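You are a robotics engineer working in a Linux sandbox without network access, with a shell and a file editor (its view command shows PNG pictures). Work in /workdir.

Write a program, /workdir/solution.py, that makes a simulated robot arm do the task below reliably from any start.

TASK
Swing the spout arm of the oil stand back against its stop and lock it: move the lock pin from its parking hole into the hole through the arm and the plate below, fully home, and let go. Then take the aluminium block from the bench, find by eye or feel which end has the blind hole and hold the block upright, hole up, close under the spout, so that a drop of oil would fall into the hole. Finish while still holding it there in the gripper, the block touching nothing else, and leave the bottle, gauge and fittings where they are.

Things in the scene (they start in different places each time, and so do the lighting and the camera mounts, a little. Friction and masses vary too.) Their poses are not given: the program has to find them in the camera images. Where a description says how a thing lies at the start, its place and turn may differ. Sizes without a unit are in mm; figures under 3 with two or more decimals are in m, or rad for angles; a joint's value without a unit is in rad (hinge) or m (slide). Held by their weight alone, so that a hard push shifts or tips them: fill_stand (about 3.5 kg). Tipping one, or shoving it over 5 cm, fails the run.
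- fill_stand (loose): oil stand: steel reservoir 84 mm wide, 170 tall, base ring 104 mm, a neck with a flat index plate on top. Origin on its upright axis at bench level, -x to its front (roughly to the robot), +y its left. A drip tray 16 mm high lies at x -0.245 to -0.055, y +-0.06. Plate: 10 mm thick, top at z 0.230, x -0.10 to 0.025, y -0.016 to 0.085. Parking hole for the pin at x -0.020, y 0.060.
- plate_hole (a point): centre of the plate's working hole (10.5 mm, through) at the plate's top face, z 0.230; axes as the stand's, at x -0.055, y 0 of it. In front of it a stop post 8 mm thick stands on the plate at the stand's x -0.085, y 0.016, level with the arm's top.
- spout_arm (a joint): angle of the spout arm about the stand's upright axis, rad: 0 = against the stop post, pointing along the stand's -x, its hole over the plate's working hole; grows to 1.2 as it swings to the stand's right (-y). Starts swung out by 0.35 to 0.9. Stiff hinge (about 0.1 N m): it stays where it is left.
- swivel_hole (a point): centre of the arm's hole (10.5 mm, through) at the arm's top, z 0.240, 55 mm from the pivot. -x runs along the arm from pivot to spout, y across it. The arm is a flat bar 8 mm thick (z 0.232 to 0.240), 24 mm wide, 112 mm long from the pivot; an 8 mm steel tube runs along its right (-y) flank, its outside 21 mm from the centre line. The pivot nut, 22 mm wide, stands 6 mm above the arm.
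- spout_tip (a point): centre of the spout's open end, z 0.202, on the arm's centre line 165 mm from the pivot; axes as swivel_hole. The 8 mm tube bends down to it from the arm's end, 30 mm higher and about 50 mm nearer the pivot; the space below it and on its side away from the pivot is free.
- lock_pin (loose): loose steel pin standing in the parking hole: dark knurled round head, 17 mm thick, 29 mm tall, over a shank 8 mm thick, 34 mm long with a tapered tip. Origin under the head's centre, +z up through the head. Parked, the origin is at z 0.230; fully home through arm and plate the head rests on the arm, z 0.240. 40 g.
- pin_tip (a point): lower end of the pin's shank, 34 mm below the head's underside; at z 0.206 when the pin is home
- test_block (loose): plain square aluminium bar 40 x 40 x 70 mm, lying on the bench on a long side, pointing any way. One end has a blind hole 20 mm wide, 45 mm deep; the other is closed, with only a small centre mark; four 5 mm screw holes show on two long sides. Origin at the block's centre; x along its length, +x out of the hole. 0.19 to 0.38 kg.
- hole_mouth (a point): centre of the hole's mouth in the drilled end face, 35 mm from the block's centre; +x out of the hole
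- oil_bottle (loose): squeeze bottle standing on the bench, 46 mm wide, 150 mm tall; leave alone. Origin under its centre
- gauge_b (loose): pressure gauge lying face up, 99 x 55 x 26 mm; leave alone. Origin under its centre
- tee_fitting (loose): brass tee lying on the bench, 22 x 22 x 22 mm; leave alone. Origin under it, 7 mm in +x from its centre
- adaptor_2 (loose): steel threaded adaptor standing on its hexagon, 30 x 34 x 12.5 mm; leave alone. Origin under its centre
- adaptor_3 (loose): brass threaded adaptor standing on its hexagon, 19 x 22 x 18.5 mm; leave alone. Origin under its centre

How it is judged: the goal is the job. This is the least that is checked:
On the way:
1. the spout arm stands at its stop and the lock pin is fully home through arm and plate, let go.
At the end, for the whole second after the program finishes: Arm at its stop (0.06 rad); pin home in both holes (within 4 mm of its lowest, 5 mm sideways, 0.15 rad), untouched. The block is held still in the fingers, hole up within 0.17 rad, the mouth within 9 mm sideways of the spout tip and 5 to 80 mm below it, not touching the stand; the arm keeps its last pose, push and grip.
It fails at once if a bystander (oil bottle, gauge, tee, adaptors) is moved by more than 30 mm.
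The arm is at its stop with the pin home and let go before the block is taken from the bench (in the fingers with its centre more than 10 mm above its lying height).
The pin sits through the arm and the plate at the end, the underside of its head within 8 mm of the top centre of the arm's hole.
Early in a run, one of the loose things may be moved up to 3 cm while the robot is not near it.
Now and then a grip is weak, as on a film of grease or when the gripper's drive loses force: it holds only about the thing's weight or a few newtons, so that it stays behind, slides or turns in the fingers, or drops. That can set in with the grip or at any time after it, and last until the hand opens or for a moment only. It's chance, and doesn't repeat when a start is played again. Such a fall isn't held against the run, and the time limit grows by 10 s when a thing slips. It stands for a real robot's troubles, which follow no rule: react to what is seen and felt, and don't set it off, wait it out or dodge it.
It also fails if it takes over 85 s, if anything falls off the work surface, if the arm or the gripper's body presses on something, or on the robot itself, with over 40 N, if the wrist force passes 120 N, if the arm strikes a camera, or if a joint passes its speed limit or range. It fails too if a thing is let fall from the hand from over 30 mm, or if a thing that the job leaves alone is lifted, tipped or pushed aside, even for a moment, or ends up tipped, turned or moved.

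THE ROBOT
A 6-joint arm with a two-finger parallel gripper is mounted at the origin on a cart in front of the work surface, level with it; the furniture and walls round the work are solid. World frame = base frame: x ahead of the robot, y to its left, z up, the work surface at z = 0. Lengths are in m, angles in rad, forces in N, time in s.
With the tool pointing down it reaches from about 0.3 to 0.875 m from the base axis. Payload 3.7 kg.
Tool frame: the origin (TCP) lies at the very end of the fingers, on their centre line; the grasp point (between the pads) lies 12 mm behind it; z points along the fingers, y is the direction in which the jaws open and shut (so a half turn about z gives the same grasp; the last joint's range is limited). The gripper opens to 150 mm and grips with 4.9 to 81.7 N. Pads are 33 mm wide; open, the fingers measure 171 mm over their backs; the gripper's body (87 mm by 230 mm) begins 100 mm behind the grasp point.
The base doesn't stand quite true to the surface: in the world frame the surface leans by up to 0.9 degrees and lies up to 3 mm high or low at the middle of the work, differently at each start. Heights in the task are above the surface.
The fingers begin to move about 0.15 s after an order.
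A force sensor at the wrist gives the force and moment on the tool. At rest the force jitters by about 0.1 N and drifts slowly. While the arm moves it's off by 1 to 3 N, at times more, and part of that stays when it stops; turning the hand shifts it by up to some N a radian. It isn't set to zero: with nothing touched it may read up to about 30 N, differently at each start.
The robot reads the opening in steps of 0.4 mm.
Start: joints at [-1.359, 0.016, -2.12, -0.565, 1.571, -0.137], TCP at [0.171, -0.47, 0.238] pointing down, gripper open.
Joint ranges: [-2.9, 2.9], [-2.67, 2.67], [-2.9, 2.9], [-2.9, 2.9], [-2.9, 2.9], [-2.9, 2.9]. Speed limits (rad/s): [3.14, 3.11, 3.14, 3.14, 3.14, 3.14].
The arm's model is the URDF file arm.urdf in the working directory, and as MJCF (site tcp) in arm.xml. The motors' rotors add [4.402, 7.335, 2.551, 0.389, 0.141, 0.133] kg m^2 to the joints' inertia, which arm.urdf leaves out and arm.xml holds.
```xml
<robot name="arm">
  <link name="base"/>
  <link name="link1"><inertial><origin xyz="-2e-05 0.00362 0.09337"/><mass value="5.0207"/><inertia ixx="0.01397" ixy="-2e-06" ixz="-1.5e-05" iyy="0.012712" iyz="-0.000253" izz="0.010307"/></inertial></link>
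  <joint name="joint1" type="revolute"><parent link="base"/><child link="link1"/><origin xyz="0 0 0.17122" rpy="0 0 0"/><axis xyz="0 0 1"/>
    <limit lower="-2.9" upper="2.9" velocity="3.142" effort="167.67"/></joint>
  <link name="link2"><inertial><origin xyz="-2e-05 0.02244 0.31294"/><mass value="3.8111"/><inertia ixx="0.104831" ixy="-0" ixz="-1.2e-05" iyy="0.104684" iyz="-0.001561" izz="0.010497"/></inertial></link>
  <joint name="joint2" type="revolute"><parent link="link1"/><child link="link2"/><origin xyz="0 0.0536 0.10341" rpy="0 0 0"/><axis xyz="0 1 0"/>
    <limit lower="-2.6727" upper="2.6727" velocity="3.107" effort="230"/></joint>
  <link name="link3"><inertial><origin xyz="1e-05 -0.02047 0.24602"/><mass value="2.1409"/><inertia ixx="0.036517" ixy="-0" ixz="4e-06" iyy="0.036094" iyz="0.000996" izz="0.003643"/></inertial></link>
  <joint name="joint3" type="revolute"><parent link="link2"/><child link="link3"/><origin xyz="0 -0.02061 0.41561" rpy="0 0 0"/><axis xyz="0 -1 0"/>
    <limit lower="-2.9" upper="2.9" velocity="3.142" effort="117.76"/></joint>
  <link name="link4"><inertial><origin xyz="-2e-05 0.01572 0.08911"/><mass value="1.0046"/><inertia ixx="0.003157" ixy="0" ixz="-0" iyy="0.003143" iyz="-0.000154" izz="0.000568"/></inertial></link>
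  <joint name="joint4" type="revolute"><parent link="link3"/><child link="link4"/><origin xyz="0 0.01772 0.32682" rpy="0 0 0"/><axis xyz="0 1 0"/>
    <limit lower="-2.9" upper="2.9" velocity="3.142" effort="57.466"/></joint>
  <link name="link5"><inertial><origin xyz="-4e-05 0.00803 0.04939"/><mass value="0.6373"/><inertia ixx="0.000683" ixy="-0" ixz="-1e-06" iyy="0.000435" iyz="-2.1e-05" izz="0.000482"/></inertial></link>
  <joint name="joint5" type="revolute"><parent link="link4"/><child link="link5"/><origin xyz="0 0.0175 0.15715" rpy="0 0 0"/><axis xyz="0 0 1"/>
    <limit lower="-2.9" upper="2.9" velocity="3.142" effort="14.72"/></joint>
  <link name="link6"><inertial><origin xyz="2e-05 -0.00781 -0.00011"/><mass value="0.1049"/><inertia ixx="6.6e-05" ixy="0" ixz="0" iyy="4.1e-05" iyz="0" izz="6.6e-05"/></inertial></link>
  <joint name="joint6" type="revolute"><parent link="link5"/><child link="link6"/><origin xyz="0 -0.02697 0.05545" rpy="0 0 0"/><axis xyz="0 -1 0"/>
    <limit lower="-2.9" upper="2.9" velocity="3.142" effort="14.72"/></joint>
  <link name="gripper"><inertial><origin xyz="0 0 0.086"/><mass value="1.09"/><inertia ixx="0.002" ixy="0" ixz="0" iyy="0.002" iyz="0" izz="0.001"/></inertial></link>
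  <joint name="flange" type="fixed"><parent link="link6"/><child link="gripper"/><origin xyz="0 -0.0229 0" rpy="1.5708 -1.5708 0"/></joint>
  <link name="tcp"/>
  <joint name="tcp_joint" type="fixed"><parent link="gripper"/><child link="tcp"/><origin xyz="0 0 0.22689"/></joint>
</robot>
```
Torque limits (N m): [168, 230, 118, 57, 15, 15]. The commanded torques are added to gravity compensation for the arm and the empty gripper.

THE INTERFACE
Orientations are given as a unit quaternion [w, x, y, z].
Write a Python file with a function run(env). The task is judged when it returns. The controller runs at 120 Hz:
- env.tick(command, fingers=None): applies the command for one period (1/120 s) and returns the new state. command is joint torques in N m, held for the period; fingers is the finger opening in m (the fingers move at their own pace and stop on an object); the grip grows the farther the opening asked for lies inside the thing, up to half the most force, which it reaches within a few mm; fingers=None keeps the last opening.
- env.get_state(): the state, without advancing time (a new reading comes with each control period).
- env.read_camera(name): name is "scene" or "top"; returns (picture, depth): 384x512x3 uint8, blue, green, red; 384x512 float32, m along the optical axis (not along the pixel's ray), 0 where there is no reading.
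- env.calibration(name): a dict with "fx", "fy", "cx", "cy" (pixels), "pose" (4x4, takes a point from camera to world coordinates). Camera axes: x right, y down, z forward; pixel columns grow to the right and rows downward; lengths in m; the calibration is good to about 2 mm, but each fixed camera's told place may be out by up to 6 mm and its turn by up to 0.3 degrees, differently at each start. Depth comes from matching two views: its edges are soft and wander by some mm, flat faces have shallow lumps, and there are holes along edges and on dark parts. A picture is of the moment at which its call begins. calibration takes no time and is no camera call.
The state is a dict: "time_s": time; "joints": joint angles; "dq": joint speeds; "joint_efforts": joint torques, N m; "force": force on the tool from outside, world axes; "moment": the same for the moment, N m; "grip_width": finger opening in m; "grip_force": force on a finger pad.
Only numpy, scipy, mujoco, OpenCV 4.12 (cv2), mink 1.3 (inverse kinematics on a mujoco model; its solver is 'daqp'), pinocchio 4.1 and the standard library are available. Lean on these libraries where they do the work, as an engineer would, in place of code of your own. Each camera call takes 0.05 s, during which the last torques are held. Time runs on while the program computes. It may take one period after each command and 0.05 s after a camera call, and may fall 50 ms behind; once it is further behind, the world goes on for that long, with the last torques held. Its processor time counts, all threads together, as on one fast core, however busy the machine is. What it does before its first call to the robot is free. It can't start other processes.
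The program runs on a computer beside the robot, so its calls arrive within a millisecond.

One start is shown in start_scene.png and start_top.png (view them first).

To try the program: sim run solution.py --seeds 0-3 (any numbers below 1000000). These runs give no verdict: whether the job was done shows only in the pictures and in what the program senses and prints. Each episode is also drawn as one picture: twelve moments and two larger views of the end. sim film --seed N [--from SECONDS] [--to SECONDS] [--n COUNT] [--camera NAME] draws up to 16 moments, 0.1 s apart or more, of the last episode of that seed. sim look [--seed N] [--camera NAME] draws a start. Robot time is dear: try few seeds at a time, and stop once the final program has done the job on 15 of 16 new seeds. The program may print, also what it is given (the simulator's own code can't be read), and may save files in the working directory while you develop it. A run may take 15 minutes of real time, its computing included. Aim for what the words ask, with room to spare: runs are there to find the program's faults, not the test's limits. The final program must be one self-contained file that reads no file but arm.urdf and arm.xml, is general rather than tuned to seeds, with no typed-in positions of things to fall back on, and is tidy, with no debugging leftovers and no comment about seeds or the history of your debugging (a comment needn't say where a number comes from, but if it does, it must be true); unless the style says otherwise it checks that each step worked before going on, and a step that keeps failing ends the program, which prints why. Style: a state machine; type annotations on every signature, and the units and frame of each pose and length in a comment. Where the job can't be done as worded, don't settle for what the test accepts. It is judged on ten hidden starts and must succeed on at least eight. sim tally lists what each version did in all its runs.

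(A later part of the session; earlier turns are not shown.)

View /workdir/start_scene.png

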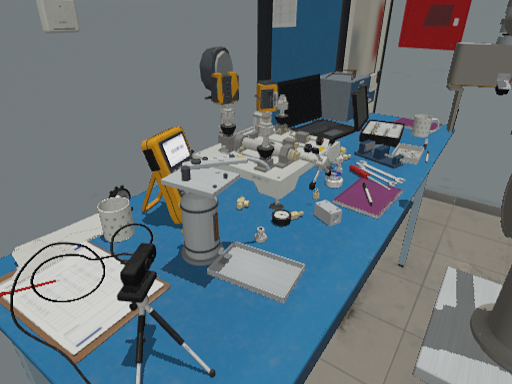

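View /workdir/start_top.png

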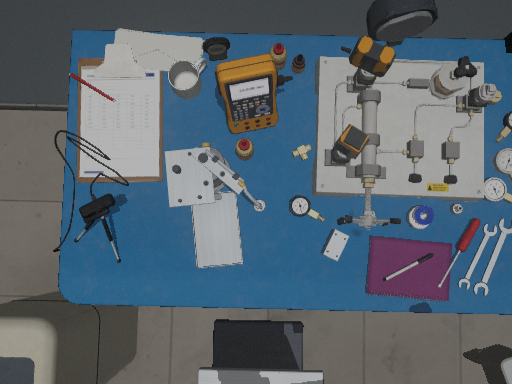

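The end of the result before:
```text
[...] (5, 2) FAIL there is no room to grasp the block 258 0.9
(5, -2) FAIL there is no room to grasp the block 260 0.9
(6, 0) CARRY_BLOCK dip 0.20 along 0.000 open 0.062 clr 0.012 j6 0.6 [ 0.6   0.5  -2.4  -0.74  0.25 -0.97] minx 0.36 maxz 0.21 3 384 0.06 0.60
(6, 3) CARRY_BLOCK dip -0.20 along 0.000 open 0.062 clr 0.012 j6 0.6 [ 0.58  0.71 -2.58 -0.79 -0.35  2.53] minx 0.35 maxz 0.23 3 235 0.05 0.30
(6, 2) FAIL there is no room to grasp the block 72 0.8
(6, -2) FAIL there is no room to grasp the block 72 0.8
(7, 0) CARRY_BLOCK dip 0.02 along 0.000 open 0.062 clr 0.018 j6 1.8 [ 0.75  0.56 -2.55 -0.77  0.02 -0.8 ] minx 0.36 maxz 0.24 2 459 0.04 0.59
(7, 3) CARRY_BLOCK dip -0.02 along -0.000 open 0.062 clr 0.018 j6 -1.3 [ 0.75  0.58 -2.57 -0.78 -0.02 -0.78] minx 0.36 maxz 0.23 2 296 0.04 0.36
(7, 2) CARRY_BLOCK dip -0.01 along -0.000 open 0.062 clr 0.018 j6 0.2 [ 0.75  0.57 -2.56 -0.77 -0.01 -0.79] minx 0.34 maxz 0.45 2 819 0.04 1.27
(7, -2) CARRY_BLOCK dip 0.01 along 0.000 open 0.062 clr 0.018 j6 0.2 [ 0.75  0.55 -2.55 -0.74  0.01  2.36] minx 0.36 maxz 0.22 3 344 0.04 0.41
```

```bash
cd /workdir; cat > dev/t3.py <<'E'
import sys; sys.path.insert(0,'dev')
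from t2 import *
np.set_printoptions(precision=3)
for i,a in ((3,0),(3,np.pi/2),(5,0)):
    j,b=setup(i); print(i,a,b[:3,3],b[:3,0])
    for fl in (0,np.pi):
      for lean in np.linspace(-.6,.6,7):
        T=b@turn((a+fl)*Z)@turn(np.pi*X)@turn(lean*Y)@shift(.007*Z); op=.082 if a or i==5 else .052
        half = np.array([PAD_HALF_WIDTH, FINGER_THICKNESS / 2, FINGER_LENGTH / 2]); F=[Box(shift((0, s * (op / 2 + half[1]), -half[2])), half) for s in (-1, 1)]
        q=j.kinematics.reach(T); L=Box(np.linalg.inv(T)@b,BLOCK_HALF)
        print(-T[:3,2],(1e3*np.array([j.planner.box_clearance(T,x,.012) for x in (*HAND_PARTS,*F)])).round(),q,[round(1e3*j.planner.box_clearance(T@shift(-k*Z),L,.012)) for k in (.02,.04,.06)])
o=j.planner.obstacles.data
j,b=setup(3); o=j.planner.obstacles.data; k=(abs(o[:,0]-.53)<.03)&(o[:,1]<-.1)&(o[:,1]>-.35); im=np.full((700,800,3),255,'u1')
for p in o[k]: cv2.circle(im,(int((-.1-p[1])*3000),int(680-p[2]*3000)),3,(0,0,255),-1)
o=j.scene.points(np.eye(4)).reshape(-1,3);k=(abs(o[:,0]-.53)<.03)&(o[:,1]<-.1)&(o[:,1]>-.35)
for p in o[k]: cv2.circle(im,(int((-.1-p[1])*3000),int(680-p[2]*3000)),2,(255,0,0),-1)
cv2.imwrite('/tmp/h.png',im)
E
python dev/t3.py; time sim look --seed 8 --camera top
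```

View /tmp/h.png

```text
3 0 [ 0.517 -0.156  0.02 ] [-0.352  0.936 -0.005]
[-0.209  0.529  0.823] [25. 25. 25. 25. 16. 16.] [-0.177  1.057 -2.414 -2.249  1.066 -2.194] [5, 16, 25]
[-0.149  0.365  0.919] [25. 25. 11. 25. 18. 18.] [-0.262  0.886 -2.416 -1.984  1.251 -2.231] [1, 9, 17]
[-0.082  0.186  0.979] [ 25.  21. -11.  25.  21.  19.] [-0.345  0.742 -2.369 -1.682  1.423 -2.285] [-3, 1, 5]
[-0.013  0.     1.   ] [  2.   6. -18.  25.  22.  19.] [-0.421  0.645 -2.281 -1.366  1.576 -2.352] [-7, -7, -5]
[ 0.057 -0.186  0.981] [-28.  -8. -16.  12.  15.  18.] [-0.488  0.599 -2.16  -1.049  1.708 -2.429] [-11, -13, -17]
[ 0.125 -0.364  0.923] [-28.  -8. -19.  17.   9.  17.] [-0.545  0.604 -2.011 -0.734  1.82  -2.516] [-13, -12, -17]
[ 0.188 -0.528  0.828] [-28.  -8. -19.  -5.   4.  14.] [-0.59   0.653 -1.836 -0.42   1.912 -2.611] [-15, -10, -19]
[ 0.188 -0.528  0.828] [-28.  -8. -19.  -5.  14.   4.] [-0.59   0.653 -1.836 -0.42   1.912  0.53 ] [-15, -10, -19]
[ 0.125 -0.364  0.923] [-28.  -8.  -1.  17.  17.   9.] [-0.545  0.604 -2.011 -0.734  1.82   0.625] [-13, -12, -17]
[ 0.057 -0.186  0.981] [-28.  -8.  25.  12.  18.  15.] [-0.488  0.599 -2.16  -1.049  1.708  0.712] [-11, -13, -17]
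[-0.013  0.     1.   ] [ 2.  6. 25. 25. 19. 22.] [-0.421  0.645 -2.281 -1.366  1.576  0.79 ] [-7, -7, -5]
[-0.082  0.186  0.979] [25. 21. 25. 25. 19. 21.] [-0.345  0.742 -2.369 -1.682  1.423  0.857] [-3, 1, 5]
[-0.149  0.365  0.919] [25. 25. 25. 25. 18. 18.] [-0.262  0.886 -2.416 -1.984  1.251  0.911] [1, 9, 17]
[-0.209  0.529  0.823] [25. 25. 25. 25. 16. 16.] [-0.177  1.057 -2.414 -2.249  1.066  0.948] [5, 16, 25]
3 1.5707963267948966 [ 0.517 -0.156  0.02 ] [-0.352  0.936 -0.005]
[-0.539 -0.198  0.819] [ 2.  4.  9. 25. -4. 16.] [-0.673  1.114 -2.51  -2.402  2.084  2.2  ] [-7, -5, 4]
[-0.376 -0.137  0.916] [-14.  -3.   8.  25.  -4.  18.] [-0.583  0.907 -2.482 -2.073  1.898  2.24 ] [-7, -7, -5]
[-0.198 -0.069  0.978] [-28.  -8.   8.  25.  -5.  21.] [-0.498  0.744 -2.401 -1.718  1.727  2.295] [-7, -7, -5]
[-0.013  0.     1.   ] [-28.  -8.  17.  25.  -5.  24.] [-0.421  0.645 -2.281 -1.366  1.576  2.361] [-7, -7, -5]
[0.174 0.07  0.982] [-16.  -4.  -0.  25.  -4.  21.] [-0.356  0.609 -2.13  -1.028  1.444  2.436] [-7, -5, -5]
[0.353 0.137 0.926] [-13.  -3. -14.   7.  -4.  18.] [-0.301  0.626 -1.954 -0.699  1.333  2.52 ] [-5, -3, -1]
[0.518 0.199 0.832] [-26.  -8. -18.   1.  -4.  16.] [-0.257  0.687 -1.754 -0.374  1.241  2.611] [-5, -1, 7]
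[0.518 0.199 0.832] [-26.  -8.  11.   1.  16.  -4.] [-0.257  0.687 -1.754 -0.374  1.241 -0.53 ] [-5, -1, 7]
[0.353 0.137 0.926] [-13.  -3.   8.   7.  18.  -4.] [-0.301  0.626 -1.954 -0.699  1.333 -0.622] [-5, -3, -1]
[0.174 0.07  0.982] [-16.  -4.   8.  25.  21.  -4.] [-0.356  0.609 -2.13  -1.028  1.444 -0.706] [-7, -5, -5]
[-0.013  0.     1.   ] [-28.  -8.  20.  25.  24.  -5.] [-0.421  0.645 -2.281 -1.366  1.576 -0.781] [-7, -7, -5]
[-0.198 -0.069  0.978] [-28.  -8.  25.  25.  21.  -5.] [-0.498  0.744 -2.401 -1.718  1.727 -0.847] [-7, -7, -5]
[-0.376 -0.137  0.916] [-14.  -3.  25.  25.  18.  -4.] [-0.583  0.907 -2.482 -2.073  1.898 -0.901] [-7, -7, -5]
[-0.539 -0.198  0.819] [ 2.  4. 25. 25. 16. -4.] [-0.673  1.114 -2.51  -2.402  2.084 -0.941] [-7, -5, 4]
5 0 [ 0.493 -0.134  0.019] [-0.427  0.904  0.012]
[-0.24   0.5    0.832] [19. 25. 25. 25. 17.  1.] [-0.157  1.111 -2.501 -2.404  1.097 -2.257] [25, 25, 25]
[-0.165  0.341  0.926] [25. 25. 25. 25. 19.  1.] [-0.245  0.913 -2.505 -2.103  1.276 -2.295] [25, 25, 25]
[-0.084  0.167  0.982] [25. 25.  9. 25. 22.  2.] [-0.329  0.74  -2.453 -1.757  1.439 -2.35 ] [22, 25, 25]
[ 0.001 -0.012  1.   ] [ 25.  25. -13.  25.  25.   3.] [-0.405  0.623 -2.357 -1.403  1.582 -2.417] [18, 18, 18]
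[ 0.086 -0.192  0.978] [-11.   7. -18.  16.  22.   3.] [-0.47   0.569 -2.226 -1.058  1.703 -2.493] [14, 10, 6]
[ 0.168 -0.363  0.916] [-28.  -6. -19.   6.  19.   2.] [-0.523  0.572 -2.068 -0.728  1.804 -2.577] [10, 3, -5]
[ 0.242 -0.521  0.819] [-28.  -8. -14.   2.  17.   2.] [-0.566  0.625 -1.887 -0.407  1.885 -2.667] [7, -2, -13]
[ 0.242 -0.521  0.819] [-28.  -8.  -8.   2.   2.  17.] [-0.566  0.625 -1.887 -0.407  1.885  0.475] [7, -2, -13]
[ 0.168 -0.363  0.916] [-28.  -6.  17.   6.   2.  19.] [-0.523  0.572 -2.068 -0.728  1.804  0.565] [10, 3, -5]
[ 0.086 -0.192  0.978] [-11.   7.  25.  16.   3.  22.] [-0.47   0.569 -2.226 -1.058  1.703  0.648] [14, 10, 6]
[ 0.001 -0.012  1.   ] [25. 25. 25. 25.  3. 25.] [-0.405  0.623 -2.357 -1.403  1.582  0.725] [18, 18, 18]
[-0.084  0.167  0.982] [25. 25. 25. 25.  2. 22.] [-0.329  0.74  -2.453 -1.757  1.439  0.792] [22, 25, 25]
[-0.165  0.341  0.926] [25. 25. 25. 25.  1. 19.] [-0.245  0.913 -2.505 -2.103  1.276  0.847] [25, 25, 25]
[-0.24   0.5    0.832] [19. 25. 25. 25.  1. 17.] [-0.157  1.111 -2.501 -2.404  1.097  0.885] [25, 25, 25]
picture: /workdir/pics/look_1.png

real	0m2.874s
user	0m0.038s
sys	0m0.004s
```

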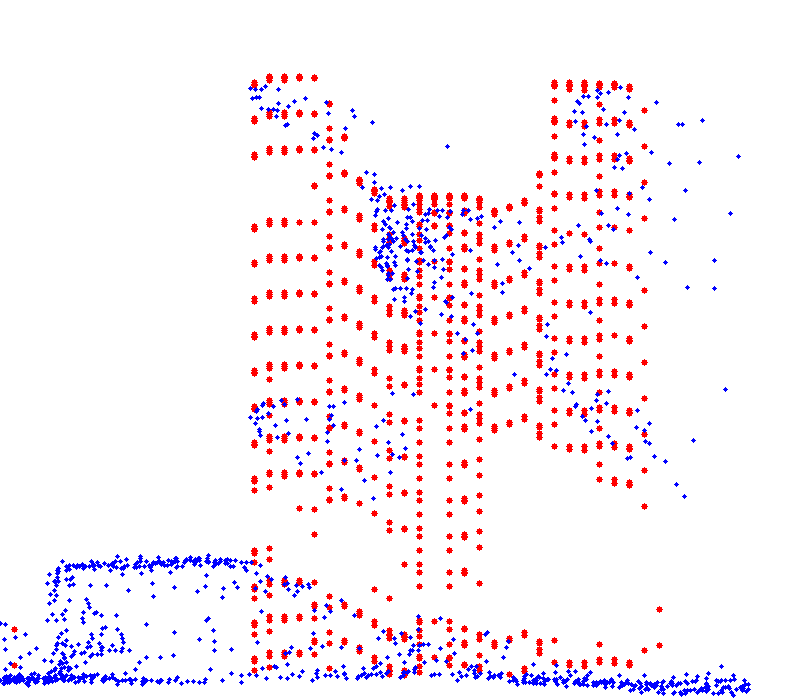

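```bash
cd /workdir; PYTHONPATH=dev python - <<'E'
from ed import *
sub(2,'''    for box in ignored:
        points = points[box_distance(into(box.pose, apply(bench, points)), box.half) > box.radius]
''','''    points = points[wanted(apply(bench, points))]
''')
sub(2,'''    covered = np.zeros(top''','''    def wanted(world: Array) -> Array:
        return np.all([box_distance(into(box.pose, world), box.half) > box.radius
                       for box in ignored], axis=0)

    covered = np.zeros(top''')
sub(2,"walls[solid]]","walls[solid & wanted(walls)]]")
sub(3,"(2.0, 1.5, 2.68, 1.95, 2.84, 2.84)","(2.0, 1.5, 2.68, 2.3, 2.84, 2.84)")
span(3,'        ready = self.kinematics.reach(tool @ shift(-APPROACH','    def grasps','''        for way_out in WAYS_OUT:
            if tool[2, :3] @ way_out < 0.015:
                continue
            ready = self.kinematics.reach(tool @ shift(way_out), there)
            if ready is not None and all(
                    self.clearance(there + share * (ready - there), opening, load)
                    > self.SNUG * (0.5 + 1.5 * share) for share in (0.33, 0.67, 1)):
                return Grasp(tool, opening, ready)
        return None

''')
span(3,'APPROACH = 0.06','BESIDE','''WAYS_OUT = np.array([  # m, tool frame: straight moves from a grasp into free space, best first
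    (0, 0, -0.06), (0.04, 0, -0.055), (-0.04, 0, -0.055), (0.07, 0, -0.035), (-0.07, 0, -0.035)])
''')
sub(3,"joint angles with the tool APPROACH short of its pose","joint angles at the free end of the straight way in and out")
span(4,'        self.map_obstacles(Box(shift(0.004','        try:','''        round_block = self.planner
        self.map_obstacles(Box(shift(0.004 * Z) @ block, BLOCK_HALF, 0.008))
        grasp, following = self.choose_grasp(block)
        self.go(grasp.ready, grasp.opening, round_block)
''')
sub(4,"apply(grasp.tool, -APPROACH * Z)","self.kinematics.tool(grasp.ready)[:3, 3]")
sub(4,"opening: float) -> None:\n        \"\"\"Take the empty","opening: float, planner: Planner | None = None) -> None:\n        \"\"\"Take the empty")
sub(4,"self.planner.route(self.robot.joints, joints, widest)","(planner or self.planner).route(self.robot.joints, joints, widest)")
E
cat parts/[1-4]*.py > solution.py; OMP_NUM_THREADS=1 python dev/t2.py | grep -E '^\((1|3|5|6)'
for s in $(seq 8 37); do f=$(sim look --seed $s --camera top | awk '{print $2}'); cp $f /tmp/look_$s.png; done; python -c "
import cv2,numpy as np
I=[cv2.imread(f'/tmp/look_{s}.png') for s in range(8,38)]; print(I[0].shape)
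I=[cv2.resize(cv2.resize(a,(1024,768))[200:620,220:800],(390,282)) for a in I]
for s,a in enumerate(I): cv2.putText(a,str(s+8),(5,270),0,.8,(0,255,255),2)
cv2.imwrite('/tmp/h.png',np.vstack([np.hstack(I[i:i+5]) for i in range(0,30,5)]))"
```

View /tmp/h.png

```text
(1, 0) LAY_BLOCK dip 0.00 along -0.000 open 0.082 clr 0.014 j6 0.3 [-0.59  0.39 -2.65 -1.5   1.78 -1.41] minx 0.41 maxz 0.07 2 1 0.33 0.03
(1, 3) LAY_BLOCK dip -0.00 along 0.000 open 0.082 clr 0.014 j6 0.3 [-0.43  0.58 -2.59 -1.81  1.59 -0.09] minx 0.47 maxz 0.07 2 1 0.32 0.04
(1, 2) CARRY_BLOCK dip 0.21 along -0.000 open 0.062 clr 0.015 j6 0.3 [ 0.22  0.44 -1.99  1.01 -0.8   0.21] minx 0.42 maxz 0.17 23 57 0.05 0.11
(1, -2) CARRY_BLOCK dip -0.21 along 0.000 open 0.062 clr 0.014 j6 0.3 [ 0.36  0.78 -2.39 -0.76 -0.32  2.43] minx 0.35 maxz 0.15 21 129 0.05 0.20
(3, 0) CARRY_BLOCK dip 0.20 along 0.000 open 0.062 clr 0.014 j6 0.9 [ 0.35  0.46 -1.95  1.   -0.82  0.19] minx 0.42 maxz 0.17 4 56 0.05 0.09
(3, 3) CARRY_BLOCK dip -0.20 along 0.000 open 0.062 clr 0.014 j6 0.9 [ 0.49  0.78 -2.31 -0.74 -0.28  2.37] minx 0.41 maxz 0.15 2 39 0.05 0.07
(3, 2) LAY_BLOCK dip -0.00 along 0.000 open 0.082 clr 0.004 j6 0.9 [-0.23  0.27 -2.36 -0.89  1.49  2.69] minx 0.43 maxz 0.08 39 8 0.63 0.04
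(3, -2) LAY_BLOCK dip 0.00 along -0.000 open 0.082 clr 0.004 j6 0.9 [-0.22  0.27 -2.37 -0.9   1.48  2.66] minx 0.43 maxz 0.08 38 7 0.59 0.03
(5, 0) CARRY_BLOCK dip 0.01 along 0.000 open 0.052 clr 0.016 j6 0.7 [ 0.58  0.58 -2.52 -0.77  0.02 -0.81] minx 0.35 maxz 0.22 2 344 0.05 0.53
(5, 3) CARRY_BLOCK dip -0.01 along 0.000 open 0.052 clr 0.016 j6 0.7 [ 0.58  0.59 -2.52 -0.74 -0.02  2.37] minx 0.35 maxz 0.22 2 344 0.05 0.52
(5, 2) FAIL there is no clear path 1619 4.1
(5, -2) LAY_BLOCK dip 0.00 along -0.005 open 0.082 clr 0.005 j6 -2.2 [-0.13  0.27 -2.35 -0.82  1.23 -0.96] minx 0.41 maxz 0.09 131 2 0.63 0.04
(6, 0) CARRY_BLOCK dip 0.00 along -0.000 open 0.062 clr 0.011 j6 0.6 [ 0.61  0.6  -2.47 -0.76  0.01 -0.84] minx 0.37 maxz 0.15 2 107 0.05 0.15
(6, 3) CARRY_BLOCK dip -0.00 along -0.000 open 0.062 clr 0.011 j6 0.6 [ 0.61  0.59 -2.46 -0.73 -0.01  2.32] minx 0.36 maxz 0.18 2 210 0.05 0.28
(6, 2) CARRY_BLOCK dip 0.81 along 0.012 open 0.062 clr 0.007 j6 -1.5 [-0.43  0.17 -2.65 -1.23  2.33  1.53] minx 0.45 maxz 0.17 52 27 0.33 0.09
(6, -2) FAIL there is no clear path 1644 4.2
(384, 512, 3)
```

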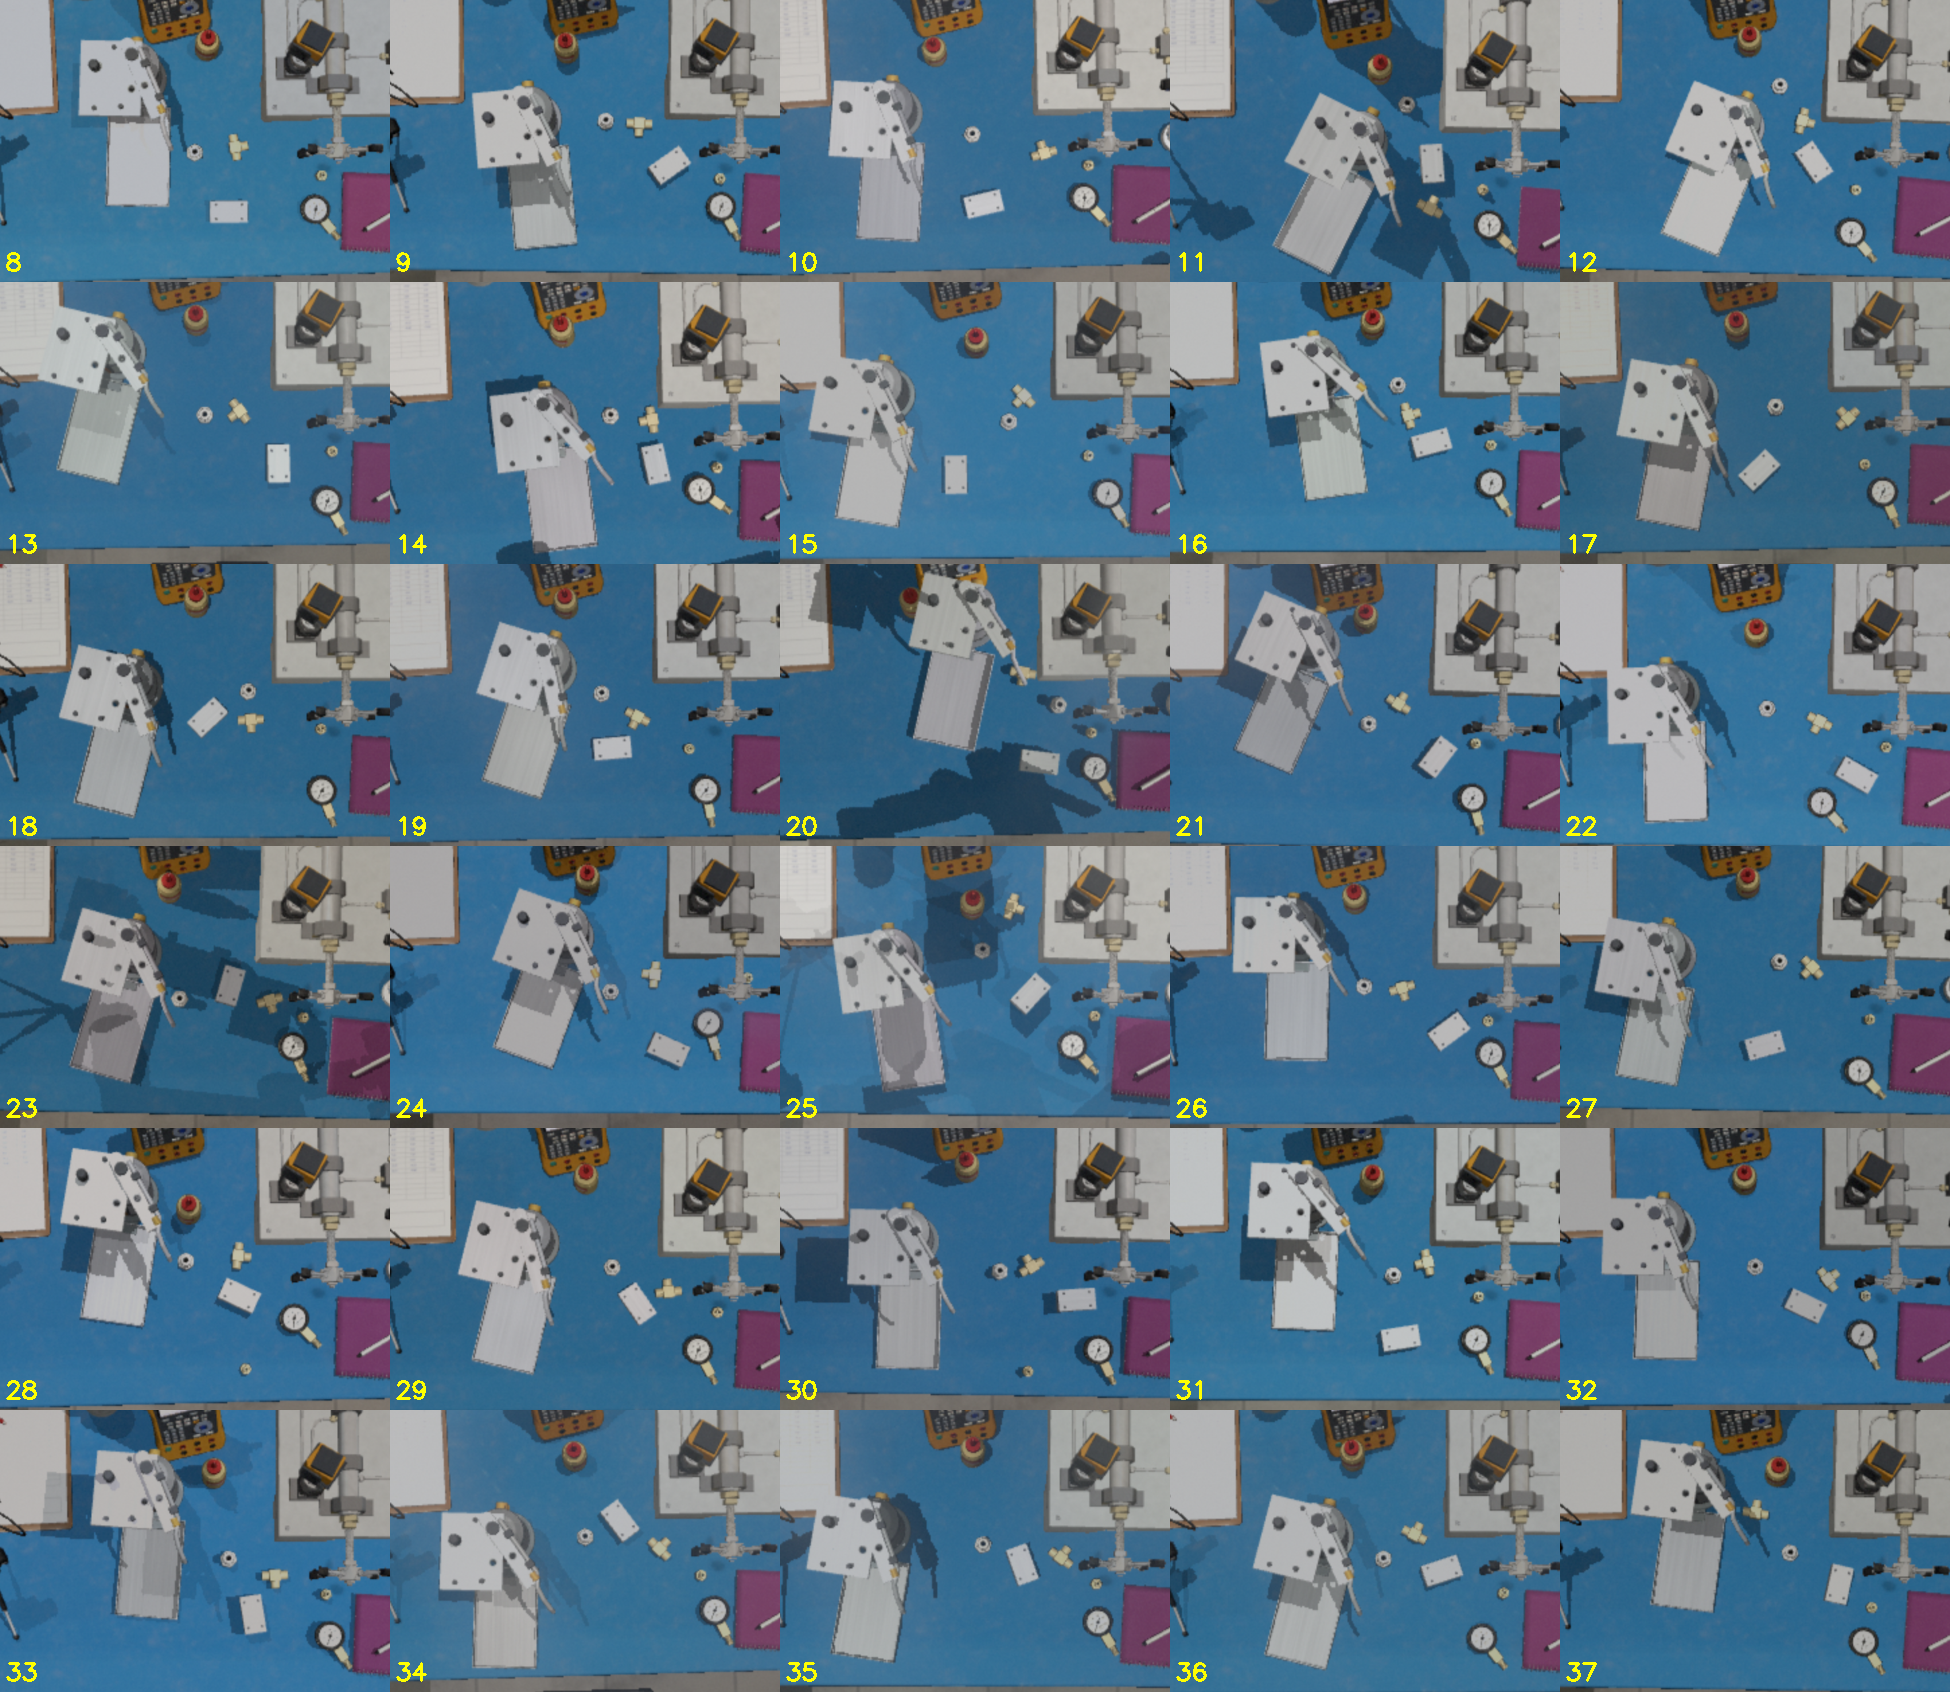

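```bash
cd /workdir; sed -i 's/edges\[::3\], 0.024, 0.6, 10)/edges[::3], 0.024, 0.8, 12)/' parts/2_vision.py
cat > dev/tail.py <<'E'

_run = run
HOOK = None
def run(env):
    import pickle, traceback
    log=[]; views=[]; cur={}
    class Wrap:
        def __getattr__(s,n): return getattr(env,n)
        def tick(s,c,f=None):
            if HOOK: f=HOOK(cur,log,f)
            st=env.tick(c,f); r=cur['job'].robot
            log.append(np.r_[st['time_s'],st['joints'],r.joints,st['force']-r.zero,st['moment'],st['grip_width'],f,st['grip_force']]); return st
    ov=Robot.view; oi=Job.__init__
    def view(self,n,k):
        v=ov(self,n,k); j=cur['job']
        views.append(dict(t=self.state['time_s'],name=n,cal=env.calibration(n),im=cv2.merge([v.blue,v.green,v.red]).round().astype('u1'),z=np.nan_to_num(v.depth).astype('f4'),q=self.state['joints'],corr=dict(j.corrections),stand=j.stand,bench=j.bench,block=j.block.pose,state=cur.get('state'))); return v
    def init(self,e): cur['job']=self; oi(self,e)
    Robot.view=view; Job.__init__=init
    for st in State:
        n=st.name.lower()
        if hasattr(Job,n):
            def mk(f,n):
                def g(self): cur['state']=n; cur['t0']=self.robot.state['time_s']; return f(self)
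                return g
            setattr(Job,n,mk(getattr(Job,n),n))
    try: _run(Wrap())
    except Exception: traceback.print_exc()
    finally:
        name='data/run_%d.pkl'%(abs(int(np.array(env.calibration('top')['pose'])[0,3]*1e7))%100000)
        pickle.dump(dict(log=np.array(log),views=views),open(name,'wb')); print('LOG',name)
E
cat > dev/go.sh <<'E'
#!/bin/bash
# usage: go.sh seeds [hookfile]
cd /workdir; cat parts/[1-4]*.py > solution.py; cat solution.py dev/tail.py $2 > dev/logged.py
sim run dev/logged.py --seeds $1 | tee /tmp/last.txt
awk '/^seed [0-9]+:/{s=$2; sub(":","",s)} /LOG/{system("mv "$2" data/r"s".pkl")}' /tmp/last.txt
E
cat > dev/pl.py <<'E'
import sys,pickle,numpy as np
from plot import plot
L=pickle.load(open(f'data/r{sys.argv[1]}.pkl','rb'))['log']
if len(sys.argv)>2: L=L[(L[:,0]>float(sys.argv[2]))&(L[:,0]<float(sys.argv[3]))]
plot([('q',L[:,1:7]),('err',np.r_[L[1:,7:13]-L[:-1,1:7],np.zeros((1,6))]),('F',L[:,13:16]),('M',L[:,16:19]),('w',np.minimum(L[:,19:21],.09)),('gf',L[:,21])],L[:,0],H=210)
E
chmod +x dev/go.sh; dev/go.sh 4; python dev/pl.py 4
```

View /tmp/p.png

```text
seed 4: ran (39.86 s, 1.14 s of it while the program computed)
  peaks (forces smoothed over 0.04 s; joint_speed as a share of its limit): {'wrist_N': 4.14, 'joint_speed': 0.63}
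  printed:
      0.0 s  CALIBRATE
      2.7 s  SURVEY
      3.4 s  SWING_ARM
      9.8 s  SURVEY
     12.0 s  PULL_PIN
     17.5 s  INSERT_PIN
    proud -0.00023083874927873338 [-1.94409568 -0.49933714  6.7564613 ] [-5.48209314e-02  4.92742714e-05  2.39769161e-01]
     21.6 s  SURVEY
     23.9 s  PICK_BLOCK
     29.1 s  CARRY_BLOCK
     36.9 s  INSPECT_BLOCK
     37.2 s  PRESENT_BLOCK
     38.5 s  Done: arm locked, block held under the spout.
    LOG data/run_77105.pkl
seed 4 drawn, picture: /workdir/pics/film_11_4.png
1 run
```

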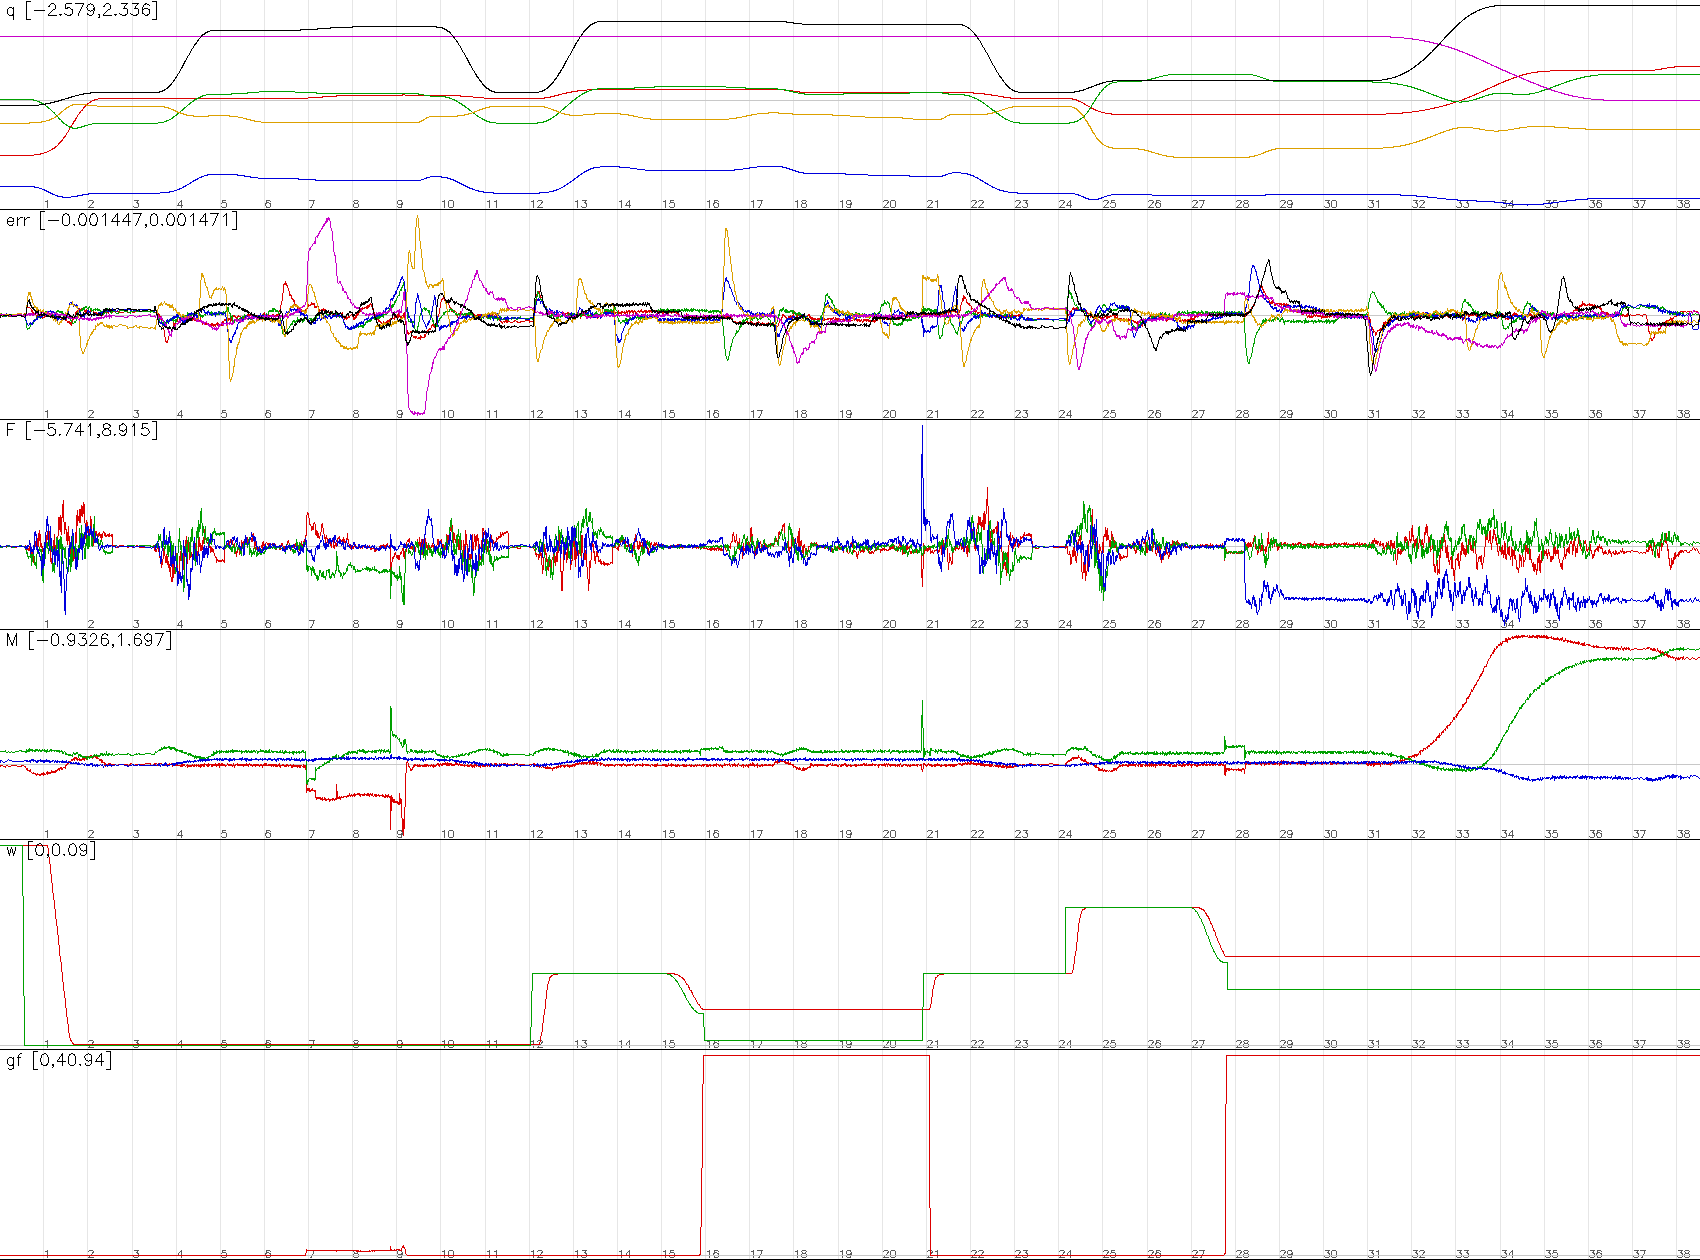

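View /workdir/pics/film_11_4.png

```bash
cd /workdir; dev/go.sh 2-3; dev/go.sh 14; cat > dev/fin.py <<'E'
import sys,pickle; sys.path.insert(0,'.')
from solution import *
box=np.vstack([lattice(*[np.linspace(-1,1,6) if i==a else (-1,1) for i in range(3)]) for a in range(3)])*BLOCK_HALF
K=Kinematics()
def mk(v):
    V=View(v['cal'],[(v['im'],v['z'])]); V.pose=v['corr'][v['name']]@V.pose; return V
def crop(v,im,c,P,r,k):
    u=v.pixels(c).round().astype(int); im=cv2.copyMakeBorder(im,r,r,r,r,0); t=cv2.resize(im[u[1]:u[1]+2*r,u[0]:u[0]+2*r],None,fx=k,fy=k,interpolation=cv2.INTER_CUBIC)
    for p in (v.pixels(P)-u+r+.5)*k-.5: cv2.circle(t,tuple(p.round().astype(int)),1,(0,0,255),-1)
    return t
if __name__=='__main__':
  O=[]
  for s in sys.argv[1:]:
    R=pickle.load(open(f'data/r{s}.pkl','rb')); row=[]
    for v in R['views'][-4:]:
        V=mk(v); B=K.tool(v['q'])@v['block']; h=V.points(B)[...,0]
        H=cv2.applyColorMap(np.clip((np.nan_to_num(h)+.04)/.12*255,0,255).astype('u1'),cv2.COLORMAP_TURBO); H[np.isnan(h)]=0
        r,k=(24,10) if v['name']=='top' else (40,6)
        row.append(np.vstack([crop(V,v['im'],apply(B,MOUTH*.6),apply(B,box),r,k),crop(V,H,apply(B,MOUTH*.6),apply(B,box),r,k)]))
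    O.append(cv2.resize(np.hstack(row),None,fx=.52,fy=.52,interpolation=cv2.INTER_AREA))
  if len(O)%2: O.append(O[0]*0)
  cv2.imwrite('/tmp/z.png',np.vstack([np.hstack(O[i:i+2]) for i in range(0,len(O),2)]))
E
python dev/fin.py 4 2 3 14
```

View /tmp/z.png

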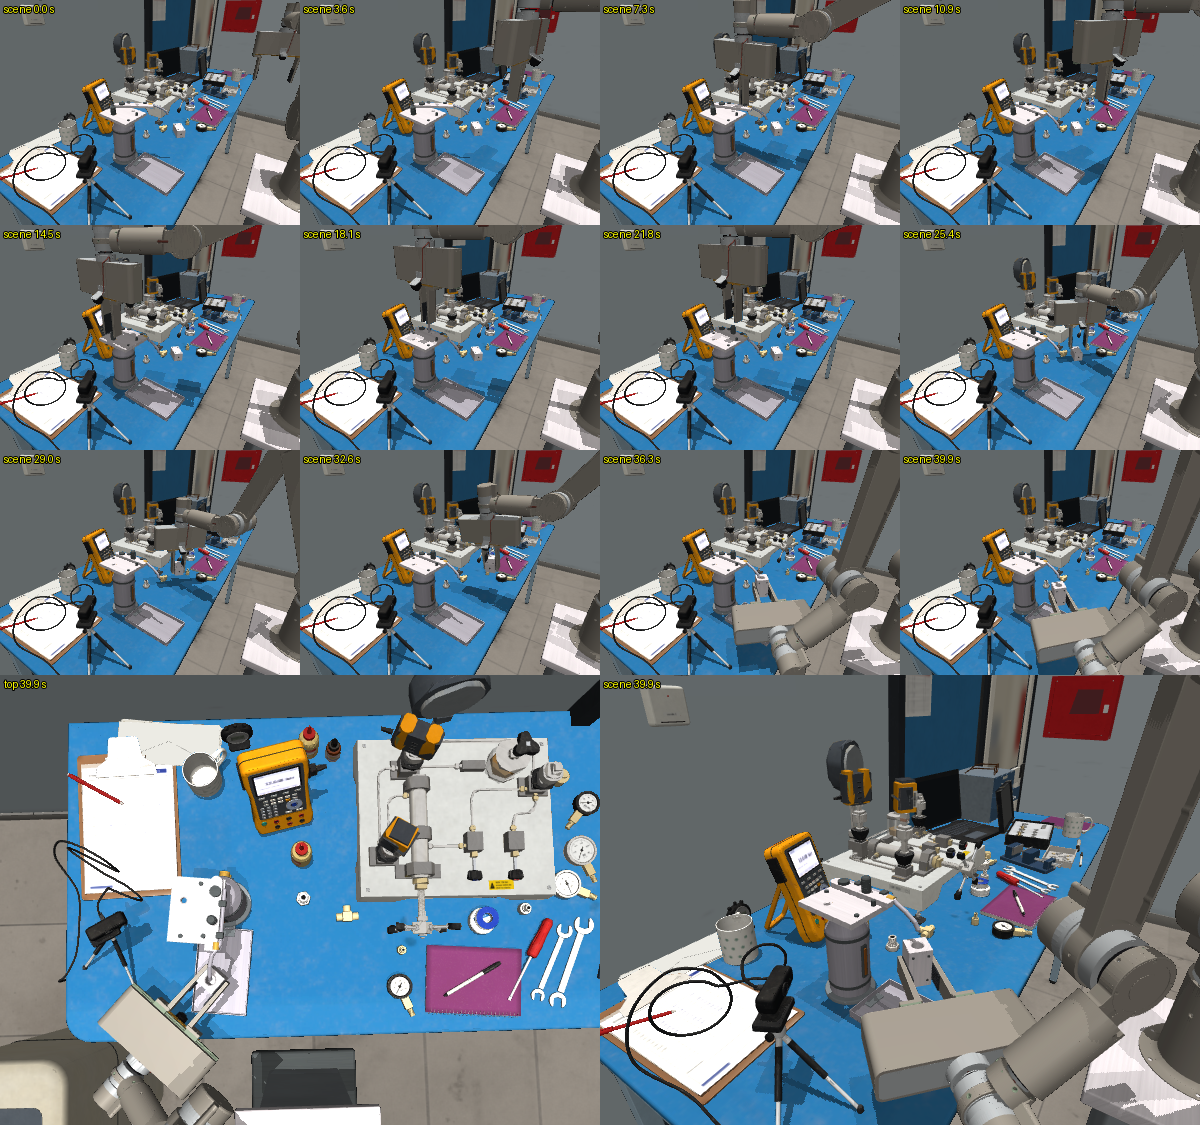

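```text
seed 2: ran (35.83 s, 1.03 s of it while the program computed)
  peaks (forces smoothed over 0.04 s; joint_speed as a share of its limit): {'wrist_N': 4.23, 'joint_speed': 0.63}
  printed:
      0.0 s  CALIBRATE
      2.7 s  SURVEY
      3.4 s  SWING_ARM
      9.7 s  SURVEY
     11.9 s  PULL_PIN
     17.4 s  INSERT_PIN
    proud 4.329376533601659e-05 [-1.48408151 -0.07379409  7.33594673] [-5.47598423e-02  7.52464707e-05  2.40043294e-01]
     21.5 s  SURVEY
     23.7 s  PICK_BLOCK
     28.9 s  CARRY_BLOCK
     32.8 s  INSPECT_BLOCK
     33.1 s  PRESENT_BLOCK
     34.5 s  Done: arm locked, block held under the spout.
    LOG data/run_50104.pkl
seed 3: ran (44.96 s, 1.31 s of it while the program computed)
  peaks (forces smoothed over 0.04 s; joint_speed as a share of its limit): {'wrist_N': 3.68, 'joint_speed': 0.63}
  printed:
      0.0 s  CALIBRATE
      2.7 s  SURVEY
      3.4 s  SWING_ARM
     10.2 s  SURVEY
     12.3 s  PULL_PIN
     17.6 s  INSERT_PIN
    proud -0.002911120735652417 [ 0.11907556 -0.07392433  2.35020492] [-5.48207308e-02  5.43241333e-05  2.37088879e-01]
     22.1 s  SURVEY
     24.2 s  PICK_BLOCK
     31.1 s  CARRY_BLOCK
             failed: there is no clear path
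     43.7 s  LAY_BLOCK
     43.7 s  Done: arm locked, block held under the spout.
    LOG data/run_21192.pkl
seed 2 drawn, picture: /workdir/pics/film_13_2.png
seed 3 drawn, picture: /workdir/pics/film_13_3.png
2 run
seed 14: ran (36.33 s, 3.7 s of it while the program computed)
  peaks (forces smoothed over 0.04 s; joint_speed as a share of its limit): {'wrist_N': 3.96, 'joint_speed': 0.63}
  printed:
      0.0 s  CALIBRATE
      2.7 s  SURVEY
      3.4 s  SWING_ARM
      9.7 s  SURVEY
     11.6 s  PULL_PIN
     16.8 s  INSERT_PIN
    proud -0.00020482304027522047 [-1.63388094 -0.11490543  7.2085967 ] [-5.47903868e-02  3.51301093e-06  2.39795177e-01]
     20.9 s  SURVEY
     22.8 s  PICK_BLOCK
             failed: there is no room to grasp the block
     25.4 s  SURVEY
     25.9 s  PICK_BLOCK
             failed: there is no room to grasp the block
     28.4 s  SURVEY
     28.9 s  PICK_BLOCK
             failed: there is no room to grasp the block
     31.5 s  SURVEY
     32.0 s  PICK_BLOCK
             failed: there is no room to grasp the block
     34.5 s  SURVEY
    Giving up: PICK_BLOCK keeps failing: there is no room to grasp the block.
    LOG data/run_89232.pkl
seed 14 drawn, picture: /workdir/pics/film_14_14.png
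1 run
```

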